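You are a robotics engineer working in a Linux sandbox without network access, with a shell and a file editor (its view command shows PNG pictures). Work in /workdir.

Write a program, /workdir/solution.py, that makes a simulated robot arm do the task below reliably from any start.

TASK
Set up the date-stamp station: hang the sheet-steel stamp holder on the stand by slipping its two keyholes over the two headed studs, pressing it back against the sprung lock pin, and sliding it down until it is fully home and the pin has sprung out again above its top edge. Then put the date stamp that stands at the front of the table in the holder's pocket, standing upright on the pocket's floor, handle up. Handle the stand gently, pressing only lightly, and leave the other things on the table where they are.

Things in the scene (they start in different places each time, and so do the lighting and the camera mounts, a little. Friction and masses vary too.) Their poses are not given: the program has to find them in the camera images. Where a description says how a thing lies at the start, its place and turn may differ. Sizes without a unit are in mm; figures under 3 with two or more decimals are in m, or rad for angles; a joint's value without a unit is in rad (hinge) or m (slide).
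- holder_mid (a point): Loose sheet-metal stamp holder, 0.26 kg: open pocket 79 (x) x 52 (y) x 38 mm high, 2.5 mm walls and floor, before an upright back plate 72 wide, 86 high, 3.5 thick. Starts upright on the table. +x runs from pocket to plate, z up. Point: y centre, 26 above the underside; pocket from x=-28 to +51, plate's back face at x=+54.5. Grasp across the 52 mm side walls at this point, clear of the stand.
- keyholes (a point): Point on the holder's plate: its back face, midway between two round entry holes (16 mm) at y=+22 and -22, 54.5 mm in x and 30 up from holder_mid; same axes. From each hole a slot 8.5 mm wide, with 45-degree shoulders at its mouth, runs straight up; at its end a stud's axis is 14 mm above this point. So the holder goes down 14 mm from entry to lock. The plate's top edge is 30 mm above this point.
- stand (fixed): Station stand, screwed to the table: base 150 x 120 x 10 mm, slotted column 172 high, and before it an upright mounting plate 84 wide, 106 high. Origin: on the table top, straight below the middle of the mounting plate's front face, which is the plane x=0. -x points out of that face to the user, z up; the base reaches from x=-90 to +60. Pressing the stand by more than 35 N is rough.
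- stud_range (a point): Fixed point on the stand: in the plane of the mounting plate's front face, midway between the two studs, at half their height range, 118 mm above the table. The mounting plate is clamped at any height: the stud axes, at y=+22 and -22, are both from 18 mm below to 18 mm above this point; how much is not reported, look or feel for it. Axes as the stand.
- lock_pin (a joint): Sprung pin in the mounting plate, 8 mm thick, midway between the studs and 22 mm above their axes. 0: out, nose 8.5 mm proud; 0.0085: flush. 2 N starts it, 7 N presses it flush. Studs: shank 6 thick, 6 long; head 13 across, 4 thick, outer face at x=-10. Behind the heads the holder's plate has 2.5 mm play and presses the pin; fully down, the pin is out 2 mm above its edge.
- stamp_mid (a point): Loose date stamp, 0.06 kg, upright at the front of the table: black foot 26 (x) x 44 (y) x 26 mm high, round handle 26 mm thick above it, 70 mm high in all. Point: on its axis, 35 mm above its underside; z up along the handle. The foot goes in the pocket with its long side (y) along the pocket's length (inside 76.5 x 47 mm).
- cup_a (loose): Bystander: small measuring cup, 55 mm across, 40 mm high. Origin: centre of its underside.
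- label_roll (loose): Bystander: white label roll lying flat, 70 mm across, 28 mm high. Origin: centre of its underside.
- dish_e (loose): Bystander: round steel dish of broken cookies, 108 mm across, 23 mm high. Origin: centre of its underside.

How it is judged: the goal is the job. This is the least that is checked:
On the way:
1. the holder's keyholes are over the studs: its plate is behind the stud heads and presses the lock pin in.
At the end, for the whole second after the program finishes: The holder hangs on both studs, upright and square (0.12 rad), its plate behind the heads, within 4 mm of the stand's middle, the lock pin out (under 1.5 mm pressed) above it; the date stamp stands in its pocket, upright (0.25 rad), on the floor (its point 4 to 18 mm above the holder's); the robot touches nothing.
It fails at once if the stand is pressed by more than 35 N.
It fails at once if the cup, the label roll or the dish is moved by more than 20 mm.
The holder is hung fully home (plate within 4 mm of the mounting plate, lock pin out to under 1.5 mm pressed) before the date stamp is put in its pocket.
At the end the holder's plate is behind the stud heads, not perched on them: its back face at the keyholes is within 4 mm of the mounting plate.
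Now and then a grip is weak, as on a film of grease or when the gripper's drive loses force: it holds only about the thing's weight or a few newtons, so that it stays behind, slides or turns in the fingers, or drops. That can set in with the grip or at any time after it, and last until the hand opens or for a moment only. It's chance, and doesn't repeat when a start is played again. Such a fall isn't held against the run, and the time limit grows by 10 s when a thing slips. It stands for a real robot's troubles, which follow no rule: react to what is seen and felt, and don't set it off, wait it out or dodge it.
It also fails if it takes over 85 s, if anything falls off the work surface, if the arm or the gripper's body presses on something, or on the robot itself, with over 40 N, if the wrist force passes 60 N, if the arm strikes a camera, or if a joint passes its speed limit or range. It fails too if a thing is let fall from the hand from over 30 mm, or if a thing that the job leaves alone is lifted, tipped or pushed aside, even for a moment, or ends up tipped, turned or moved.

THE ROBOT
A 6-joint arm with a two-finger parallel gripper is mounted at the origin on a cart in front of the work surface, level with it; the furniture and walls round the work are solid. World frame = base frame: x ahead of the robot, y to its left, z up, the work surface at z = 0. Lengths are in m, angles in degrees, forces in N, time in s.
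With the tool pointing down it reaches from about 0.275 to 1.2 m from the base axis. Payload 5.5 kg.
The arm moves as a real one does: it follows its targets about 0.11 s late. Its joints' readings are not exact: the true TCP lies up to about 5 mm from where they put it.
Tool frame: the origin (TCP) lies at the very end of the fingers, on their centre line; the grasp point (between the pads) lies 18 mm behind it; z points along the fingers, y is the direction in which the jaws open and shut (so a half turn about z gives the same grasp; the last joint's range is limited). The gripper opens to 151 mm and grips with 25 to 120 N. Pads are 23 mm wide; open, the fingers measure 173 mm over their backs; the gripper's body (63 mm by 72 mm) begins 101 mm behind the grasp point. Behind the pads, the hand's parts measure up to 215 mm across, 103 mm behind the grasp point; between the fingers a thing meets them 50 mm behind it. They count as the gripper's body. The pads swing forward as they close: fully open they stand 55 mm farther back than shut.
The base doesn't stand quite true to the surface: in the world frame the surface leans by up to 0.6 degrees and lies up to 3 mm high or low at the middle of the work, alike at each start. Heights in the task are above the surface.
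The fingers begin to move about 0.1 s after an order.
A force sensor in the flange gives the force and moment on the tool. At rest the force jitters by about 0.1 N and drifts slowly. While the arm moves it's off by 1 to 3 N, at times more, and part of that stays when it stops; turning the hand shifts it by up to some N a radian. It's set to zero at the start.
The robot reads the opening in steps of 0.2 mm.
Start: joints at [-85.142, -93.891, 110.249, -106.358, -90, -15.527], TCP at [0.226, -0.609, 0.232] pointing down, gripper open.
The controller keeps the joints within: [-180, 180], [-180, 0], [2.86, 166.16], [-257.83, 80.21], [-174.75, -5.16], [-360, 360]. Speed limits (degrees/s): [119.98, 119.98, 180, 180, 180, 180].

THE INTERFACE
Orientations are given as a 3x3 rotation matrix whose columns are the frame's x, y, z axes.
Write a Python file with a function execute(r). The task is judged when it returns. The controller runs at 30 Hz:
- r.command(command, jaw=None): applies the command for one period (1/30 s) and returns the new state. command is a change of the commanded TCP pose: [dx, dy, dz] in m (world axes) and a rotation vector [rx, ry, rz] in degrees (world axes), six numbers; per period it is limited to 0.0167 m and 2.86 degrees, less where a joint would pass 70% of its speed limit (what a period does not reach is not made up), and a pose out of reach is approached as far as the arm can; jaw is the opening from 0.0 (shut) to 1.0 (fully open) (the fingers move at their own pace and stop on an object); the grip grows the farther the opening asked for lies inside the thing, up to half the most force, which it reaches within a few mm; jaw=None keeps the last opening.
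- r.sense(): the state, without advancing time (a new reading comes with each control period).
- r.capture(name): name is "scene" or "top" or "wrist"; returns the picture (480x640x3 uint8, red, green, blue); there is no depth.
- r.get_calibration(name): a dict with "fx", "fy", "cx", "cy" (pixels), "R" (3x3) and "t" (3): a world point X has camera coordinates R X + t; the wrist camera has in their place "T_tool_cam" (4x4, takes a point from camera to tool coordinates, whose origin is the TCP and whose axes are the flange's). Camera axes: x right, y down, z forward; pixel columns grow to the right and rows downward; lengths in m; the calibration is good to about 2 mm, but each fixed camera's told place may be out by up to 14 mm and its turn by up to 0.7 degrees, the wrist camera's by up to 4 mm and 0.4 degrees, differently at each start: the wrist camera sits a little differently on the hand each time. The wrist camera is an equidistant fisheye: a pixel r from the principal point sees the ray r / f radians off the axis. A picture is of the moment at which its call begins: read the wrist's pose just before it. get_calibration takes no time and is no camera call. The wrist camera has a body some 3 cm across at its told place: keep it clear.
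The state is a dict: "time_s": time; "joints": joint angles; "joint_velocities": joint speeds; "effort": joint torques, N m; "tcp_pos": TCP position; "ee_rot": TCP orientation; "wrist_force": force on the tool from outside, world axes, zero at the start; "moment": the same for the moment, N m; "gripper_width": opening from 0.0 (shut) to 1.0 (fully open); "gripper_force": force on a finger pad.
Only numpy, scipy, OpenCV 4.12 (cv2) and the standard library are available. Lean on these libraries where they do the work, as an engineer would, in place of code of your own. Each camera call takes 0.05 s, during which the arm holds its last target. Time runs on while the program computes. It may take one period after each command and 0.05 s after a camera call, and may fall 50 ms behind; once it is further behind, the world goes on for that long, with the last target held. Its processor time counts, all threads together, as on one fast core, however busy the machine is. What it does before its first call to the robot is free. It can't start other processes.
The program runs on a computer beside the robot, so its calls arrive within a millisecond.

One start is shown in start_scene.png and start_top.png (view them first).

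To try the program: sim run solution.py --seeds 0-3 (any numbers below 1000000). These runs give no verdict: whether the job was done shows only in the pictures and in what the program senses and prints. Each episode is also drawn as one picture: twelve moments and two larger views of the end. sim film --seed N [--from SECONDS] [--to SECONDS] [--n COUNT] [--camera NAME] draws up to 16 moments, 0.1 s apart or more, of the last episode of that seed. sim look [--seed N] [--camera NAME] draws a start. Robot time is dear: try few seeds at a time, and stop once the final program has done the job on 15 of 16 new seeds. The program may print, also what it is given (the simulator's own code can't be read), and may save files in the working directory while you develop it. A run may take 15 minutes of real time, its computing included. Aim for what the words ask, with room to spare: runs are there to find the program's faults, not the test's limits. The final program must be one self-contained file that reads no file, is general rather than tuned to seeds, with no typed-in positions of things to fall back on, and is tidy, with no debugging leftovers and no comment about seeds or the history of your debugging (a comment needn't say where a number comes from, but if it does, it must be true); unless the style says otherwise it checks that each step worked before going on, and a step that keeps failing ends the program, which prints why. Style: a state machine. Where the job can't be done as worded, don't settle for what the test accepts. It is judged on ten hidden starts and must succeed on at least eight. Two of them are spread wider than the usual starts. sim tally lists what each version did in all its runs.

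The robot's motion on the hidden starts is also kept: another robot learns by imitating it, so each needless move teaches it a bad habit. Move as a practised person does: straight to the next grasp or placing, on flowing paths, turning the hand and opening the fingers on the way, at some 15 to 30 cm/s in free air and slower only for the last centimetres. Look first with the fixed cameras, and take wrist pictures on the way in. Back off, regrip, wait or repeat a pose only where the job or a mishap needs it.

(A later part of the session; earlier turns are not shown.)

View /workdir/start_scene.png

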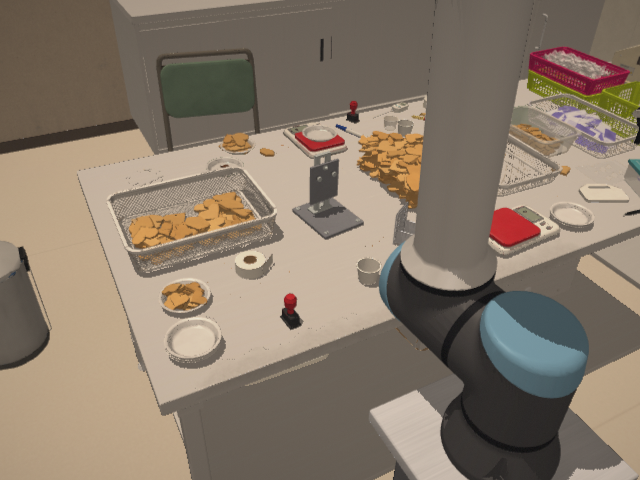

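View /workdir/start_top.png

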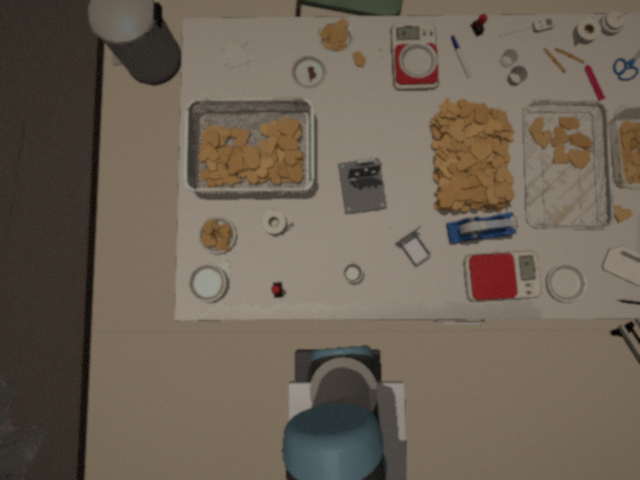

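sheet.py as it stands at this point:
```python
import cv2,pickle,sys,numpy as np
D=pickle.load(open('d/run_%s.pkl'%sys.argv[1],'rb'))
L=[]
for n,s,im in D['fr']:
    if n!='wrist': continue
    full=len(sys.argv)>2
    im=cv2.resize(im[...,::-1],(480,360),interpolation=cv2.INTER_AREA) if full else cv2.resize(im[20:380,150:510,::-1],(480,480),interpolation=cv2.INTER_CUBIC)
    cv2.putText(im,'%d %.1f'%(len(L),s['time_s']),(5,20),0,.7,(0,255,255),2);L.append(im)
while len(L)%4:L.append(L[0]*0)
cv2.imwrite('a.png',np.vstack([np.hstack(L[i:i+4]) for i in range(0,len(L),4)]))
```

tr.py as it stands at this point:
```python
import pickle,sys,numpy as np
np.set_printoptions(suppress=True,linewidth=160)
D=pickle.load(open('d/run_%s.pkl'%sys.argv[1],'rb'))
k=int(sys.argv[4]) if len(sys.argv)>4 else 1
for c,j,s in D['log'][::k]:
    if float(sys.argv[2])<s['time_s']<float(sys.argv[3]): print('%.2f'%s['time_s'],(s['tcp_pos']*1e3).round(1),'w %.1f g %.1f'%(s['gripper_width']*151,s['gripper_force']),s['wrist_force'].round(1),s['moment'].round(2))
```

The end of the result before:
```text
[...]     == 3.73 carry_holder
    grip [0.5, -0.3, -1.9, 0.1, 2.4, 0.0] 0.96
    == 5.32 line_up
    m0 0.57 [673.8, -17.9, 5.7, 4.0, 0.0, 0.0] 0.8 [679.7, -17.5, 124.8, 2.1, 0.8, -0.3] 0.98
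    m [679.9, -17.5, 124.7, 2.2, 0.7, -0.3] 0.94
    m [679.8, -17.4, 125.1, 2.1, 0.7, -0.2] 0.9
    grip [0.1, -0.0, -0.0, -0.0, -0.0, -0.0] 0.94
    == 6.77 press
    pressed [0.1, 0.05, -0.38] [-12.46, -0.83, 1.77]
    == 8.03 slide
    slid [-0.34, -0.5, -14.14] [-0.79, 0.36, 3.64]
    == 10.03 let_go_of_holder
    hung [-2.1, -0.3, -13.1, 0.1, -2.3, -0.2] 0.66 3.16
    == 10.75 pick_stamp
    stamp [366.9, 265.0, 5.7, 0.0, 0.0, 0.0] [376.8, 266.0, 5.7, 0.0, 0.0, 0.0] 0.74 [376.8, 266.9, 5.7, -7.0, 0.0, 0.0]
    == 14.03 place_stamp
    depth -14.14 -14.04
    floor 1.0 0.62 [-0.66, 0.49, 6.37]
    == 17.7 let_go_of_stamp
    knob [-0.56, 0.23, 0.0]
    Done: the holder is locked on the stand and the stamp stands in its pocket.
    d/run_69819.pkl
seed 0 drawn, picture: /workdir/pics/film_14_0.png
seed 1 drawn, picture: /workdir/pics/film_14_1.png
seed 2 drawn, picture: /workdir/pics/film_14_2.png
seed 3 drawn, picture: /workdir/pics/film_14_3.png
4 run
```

```bash
cd /workdir; python3 sheet.py 69819; python3 tr.py 69819 3.3 4.5; python3 tr.py 69819 9.8 10.6 2;  python3 tr.py 69819 16.6 18.2 2; python3 tr.py 85169 13.7 15.2 2
```

View /workdir/a.png

View /workdir/pics/film_14_3.png

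```text
3.33 [ 406.6 -173.4   14. ] w 73.9 g 0.0 [-1.7 -0.3 -1.1] [ 0.12  0.98 -0.02]
3.37 [ 406.6 -173.4   12.9] w 73.9 g 0.0 [-2.1  0.  -1.4] [ 0.12  0.98 -0.01]
3.40 [ 406.6 -173.4   12.2] w 73.9 g 0.0 [-2.  -0.  -1.1] [ 0.12  0.97 -0.01]
3.43 [ 406.6 -173.4   11.8] w 73.9 g 0.0 [-2.2  0.1 -0.6] [ 0.12  0.97 -0.  ]
3.47 [ 406.6 -173.5   11.6] w 73.9 g 0.0 [-2.   0.2 -0.7] [ 0.11  0.96 -0.  ]
3.50 [ 406.7 -173.5   11.5] w 73.9 g 0.0 [-1.9  0.1 -0.5] [ 0.1   0.95 -0.01]
3.53 [ 406.7 -173.5   11.4] w 70.1 g 0.0 [-1.7  0.  -0.5] [ 0.1   0.94 -0.02]
3.57 [ 406.7 -173.6   11.4] w 65.1 g 0.0 [-1.8  0.  -0.4] [ 0.1   0.95 -0.02]
3.60 [ 406.7 -173.6   11.4] w 59.7 g 0.0 [-2.   0.1 -0.6] [ 0.1   0.94 -0.01]
3.63 [ 406.7 -173.6   11.4] w 54.4 g 0.0 [-1.7  0.1 -0.7] [ 0.1   0.94 -0.02]
3.67 [ 406.9 -173.8   11.7] w 50.5 g 63.2 [ 2.4 -2.   4.9] [-0.28 -0.18 -0.09]
3.70 [ 407.  -174.    11.9] w 50.5 g 63.6 [-1.5 -0.5  2.3] [-0.06  0.5  -0.1 ]
3.73 [ 407.  -174.    11.9] w 50.5 g 63.9 [-1.6 -0.7  3. ] [-0.07  0.44 -0.09]
3.77 [ 407.  -174.    11.9] w 50.5 g 63.9 [-1.4 -0.6  2.7] [-0.07  0.44 -0.1 ]
3.80 [ 407.  -174.    11.9] w 50.5 g 63.9 [-1.5 -0.6  2.6] [-0.08  0.44 -0.1 ]
3.83 [ 407.  -174.    11.9] w 50.5 g 63.8 [-1.4 -0.3  1.2] [-0.2   0.57 -0.05]
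3.87 [ 406.9 -173.8   11.9] w 50.5 g 63.4 [-2.1 -0.  -2. ] [-0.03  1.04 -0.03]
3.90 [ 406.7 -173.6   12.2] w 50.5 g 63.2 [-1.8  0.2 -3.1] [ 0.11  1.21 -0.01]
3.93 [ 406.6 -173.4   12.9] w 50.5 g 62.8 [-1.6  0.5 -3.4] [ 0.11  1.23 -0.01]
3.97 [ 406.5 -173.3   14.2] w 50.5 g 61.9 [-1.8  0.4 -3.6] [0.13 1.22 0.  ]
4.00 [ 406.4 -173.2   16.3] w 50.2 g 63.6 [-1.7 -0.6 -5.6] [ 0.11  1.78 -0.03]
4.03 [ 406.4 -173.2   19.2] w 50.2 g 63.6 [-1.7 -0.3 -4.9] [ 0.16  1.4  -0.  ]
4.07 [ 406.4 -173.1   22.9] w 50.2 g 63.7 [-1.6 -0.3 -4.8] [ 0.15  1.42 -0.01]
4.10 [ 406.4 -173.2   27.5] w 50.2 g 63.7 [-1.6  0.1 -4.6] [ 0.17  1.41 -0.01]
4.13 [ 406.4 -173.2   32.8] w 50.2 g 63.7 [-1.3  0.2 -5.2] [ 0.15  1.37 -0.02]
4.17 [ 406.5 -173.3   38.7] w 50.2 g 63.6 [-1.4  0.4 -4.7] [0.15 1.38 0.  ]
4.20 [ 406.6 -173.5   45. ] w 50.2 g 63.6 [-0.3  0.4 -4.2] [ 0.15  1.36 -0.  ]
4.28 [ 407.  -174.1   59.9] w 50.2 g 63.6 [-0.9 -0.4  0.7] [-0.01  0.93 -0.06]
4.32 [ 407.1 -174.2   63.7] w 50.2 g 63.7 [-1.4 -0.2 -4.1] [ 0.09  1.33 -0.04]
4.35 [ 406.9 -173.9   67.5] w 50.2 g 63.7 [-2.2 -0.3 -5.3] [0.2  1.46 0.01]
4.38 [ 406.9 -173.6   71.8] w 50.2 g 63.7 [-2.7 -0.2 -4.1] [0.18 1.43 0.  ]
4.42 [ 407.1 -173.5   76.4] w 50.2 g 63.7 [-2.1  0.5 -2.9] [ 0.12  1.37 -0.04]
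4.45 [ 407.5 -173.2   80.8] w 50.2 g 63.7 [-3.  -0.3 -1.8] [ 0.05  1.36 -0.04]
4.48 [ 408.3 -172.7   84.5] w 50.2 g 63.7 [-2.5  0.1 -1.7] [ 0.03  1.32 -0.04]
9.87 [632.1 -19.9  63.4] w 50.2 g 63.8 [-2.2  0.4 -2.1] [-0.01  1.32  0.03]
9.93 [632.1 -20.   63.3] w 50.2 g 63.9 [-2.5  0.1 -0.8] [0.02 1.19 0.04]
10.00 [632.2 -20.   63.1] w 50.2 g 64.0 [-2.5  0.5 -0.2] [0.08 1.04 0.05]
10.07 [632.3 -20.   63.1] w 50.2 g 64.1 [-2.4  0.7  0.3] [0.06 0.99 0.06]
10.13 [632.3 -20.   63.2] w 50.2 g 64.1 [-2.7  0.3 -0.1] [-0.    1.15  0.02]
10.20 [632.2 -20.   63.2] w 59.3 g 0.0 [-2.2  0.  -0.1] [-0.04  1.09 -0.  ]
10.27 [632.3 -20.   63.2] w 69.9 g 0.0 [-2.2 -0.  -0.2] [-0.03  1.08 -0.01]
10.33 [632.3 -20.1  63.3] w 73.9 g 0.0 [-1.9  0.  -0.6] [-0.02  1.07 -0.  ]
10.40 [632.  -20.   63.8] w 73.9 g 0.0 [-1.9  0.3 -1.4] [-0.02  1.07 -0.  ]
10.47 [631.2 -20.   65.7] w 73.9 g 0.0 [-2.2  0.1 -1.9] [-0.03  1.08 -0.  ]
10.58 [628.4 -20.1  74. ] w 73.9 g 0.0 [-1.7  0.4  0.3] [-0.01  0.99 -0.02]
16.67 [633.2 -19.3 141.9] w 22.8 g 60.3 [-2.4 -0.5  0.2] [ 0.   -0.04 -0.01]
16.73 [633.1 -19.3 134.2] w 22.8 g 60.3 [-1.9 -0.2 -0.8] [ 0.02 -0.04 -0.01]
16.80 [633.  -19.3 126.1] w 22.8 g 60.3 [-1.6  0.5 -1.9] [ 0.02 -0.03 -0.  ]
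16.87 [633.  -19.3 118.5] w 22.8 g 60.3 [-2.   0.8 -1.9] [ 0.01 -0.05  0.  ]
16.93 [632.9 -19.3 111.9] w 22.8 g 60.3 [-2.2  1.2 -1.3] [ 0.01 -0.03  0.01]
17.00 [632.8 -19.2 106.8] w 22.8 g 60.3 [-1.9  0.  -1.6] [-0.   -0.04 -0.01]
17.07 [632.7 -19.2 103.5] w 22.8 g 60.3 [-2.1  0.4 -1.4] [ 0.02 -0.04 -0.01]
17.13 [632.8 -19.2 101.7] w 22.8 g 60.3 [-2.   0.3 -1.5] [ 0.   -0.05  0.  ]
17.20 [632.8 -19.2 101.1] w 22.8 g 60.3 [-1.8  0.5 -0.9] [ 0.   -0.05  0.  ]
17.27 [632.9 -19.3 101. ] w 22.8 g 60.3 [-1.8  0.2 -1. ] [ 0.02 -0.04 -0.01]
17.33 [633.  -19.3 100.7] w 22.8 g 60.3 [-2.   0.2 -0.8] [ 0.02 -0.04  0.01]
17.40 [633.  -19.3 100.1] w 22.8 g 60.3 [-2.4  0.3 -1. ] [ 0.02 -0.04  0.  ]
17.47 [633.  -19.3  99.6] w 22.8 g 60.3 [-2.1  0.2 -1. ] [ 0.02 -0.04 -0.01]
17.53 [633.  -19.3  99. ] w 22.8 g 60.3 [-2.2  0.  -1.1] [ 0.01 -0.03 -0.01]
17.60 [633.  -19.3  98.4] w 22.8 g 60.3 [-1.9  0.3 -0.9] [ 0.01 -0.04  0.01]
17.67 [633.  -19.3  97.8] w 22.8 g 60.6 [-2.6 -0.   2.1] [0.04 0.21 0.01]
17.73 [633.2 -19.4  97.6] w 22.8 g 61.0 [-2.9  0.5  4.2] [ 0.1   0.31 -0.  ]
17.80 [633.2 -19.3  97.8] w 22.8 g 60.6 [-1.9  0.3  0.3] [ 0.01 -0.09  0.01]
17.87 [633.  -19.3  97.9] w 31.6 g 0.0 [-2.1  0.3 -0.2] [ 0.01 -0.02  0.01]
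17.93 [633.  -19.3  97.9] w 42.5 g 0.0 [-1.8  0.3 -0.2] [ 0.01 -0.03  0.02]
18.00 [633.  -19.3  97.9] w 53.1 g 0.0 [-1.8  0.3 -0.1] [ 0.02 -0.03  0.  ]
18.07 [633.  -19.3  97.9] w 56.0 g 0.0 [-1.9  0.  -0.1] [ 0.01 -0.05 -0.01]
18.13 [632.9 -19.3  98.5] w 56.0 g 0.0 [-1.7 -0.3 -0.7] [ 0.01 -0.04 -0.  ]
13.72 [488.1 273.4  43.1] w 36.3 g 0.0 [ 2.2  3.  -0.1] [ 0.01 -0.06  0.05]
13.79 [488.1 273.4  43.1] w 25.7 g 2.8 [2.2 3.5 2.5] [ 0.21 -0.11  0.06]
13.86 [488.7 273.5  43.6] w 22.8 g 60.2 [2.  3.4 6.4] [0.09 0.09 0.06]
13.93 [488.7 273.5  43.6] w 22.8 g 60.2 [2.  3.4 6.2] [0.06 0.05 0.05]
14.04 [488.6 273.5  43.7] w 22.8 g 60.0 [2.8 3.1 2.4] [ 0.08 -0.22  0.07]
14.11 [488.1 273.4  43.9] w 25.4 g 6.9 [ 2.1  2.7 -1.2] [ 0.01 -0.02  0.05]
14.18 [488.  273.4  45.7] w 25.7 g 4.2 [2.5 3.  0.1] [ 0.   -0.01  0.06]
14.24 [488.2 273.4  47.6] w 25.7 g 4.0 [2.2 3.  0.4] [ 0.   -0.03  0.06]
14.31 [488.3 273.4  48.3] w 25.7 g 3.9 [2.1 2.9 0. ] [ 0.02 -0.03  0.05]
14.38 [488.3 273.4  47.9] w 25.7 g 4.0 [1.8 2.9 0.6] [ 0.05 -0.05  0.06]
14.44 [488.3 273.4  46.8] w 25.7 g 4.1 [ 1.8  3.2 -0.2] [ 0.08 -0.09  0.06]
14.51 [488.3 273.4  45.6] w 25.7 g 4.1 [2.2 3.4 0.1] [ 0.07 -0.07  0.07]
14.57 [488.2 273.4  44.4] w 25.7 g 4.0 [2.1 3.4 0.4] [ 0.08 -0.08  0.06]
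14.64 [488.2 273.4  43.2] w 25.7 g 4.0 [2.2 3.3 0.9] [ 0.06 -0.08  0.06]
14.71 [488.2 273.4  42. ] w 25.7 g 4.0 [2.6 3.2 0.5] [ 0.09 -0.13  0.06]
14.78 [488.  273.4  41.9] w 25.7 g 4.0 [ 2.3  2.8 -0.7] [0.03 0.   0.05]
14.84 [488.1 273.4  42.5] w 29.4 g 0.0 [2.3 3.  0.6] [ 0.02 -0.06  0.06]
14.91 [488.2 273.4  42.7] w 40.1 g 0.0 [2.  3.  0.3] [ 0.02 -0.02  0.05]
14.97 [488.2 273.4  42.7] w 50.7 g 0.0 [2.1 3.  0.3] [ 0.02 -0.02  0.05]
15.04 [488.2 273.4  42.7] w 56.0 g 0.0 [2.2 3.  0.1] [ 0.02 -0.05  0.06]
15.11 [488.2 273.4  42.9] w 56.0 g 0.0 [ 2.1  2.6 -0.2] [ 0.03 -0.03  0.05]
15.18 [488.  273.4  43.7] w 56.0 g 0.0 [ 2.2  2.8 -0.8] [ 0.02 -0.04  0.07]
```

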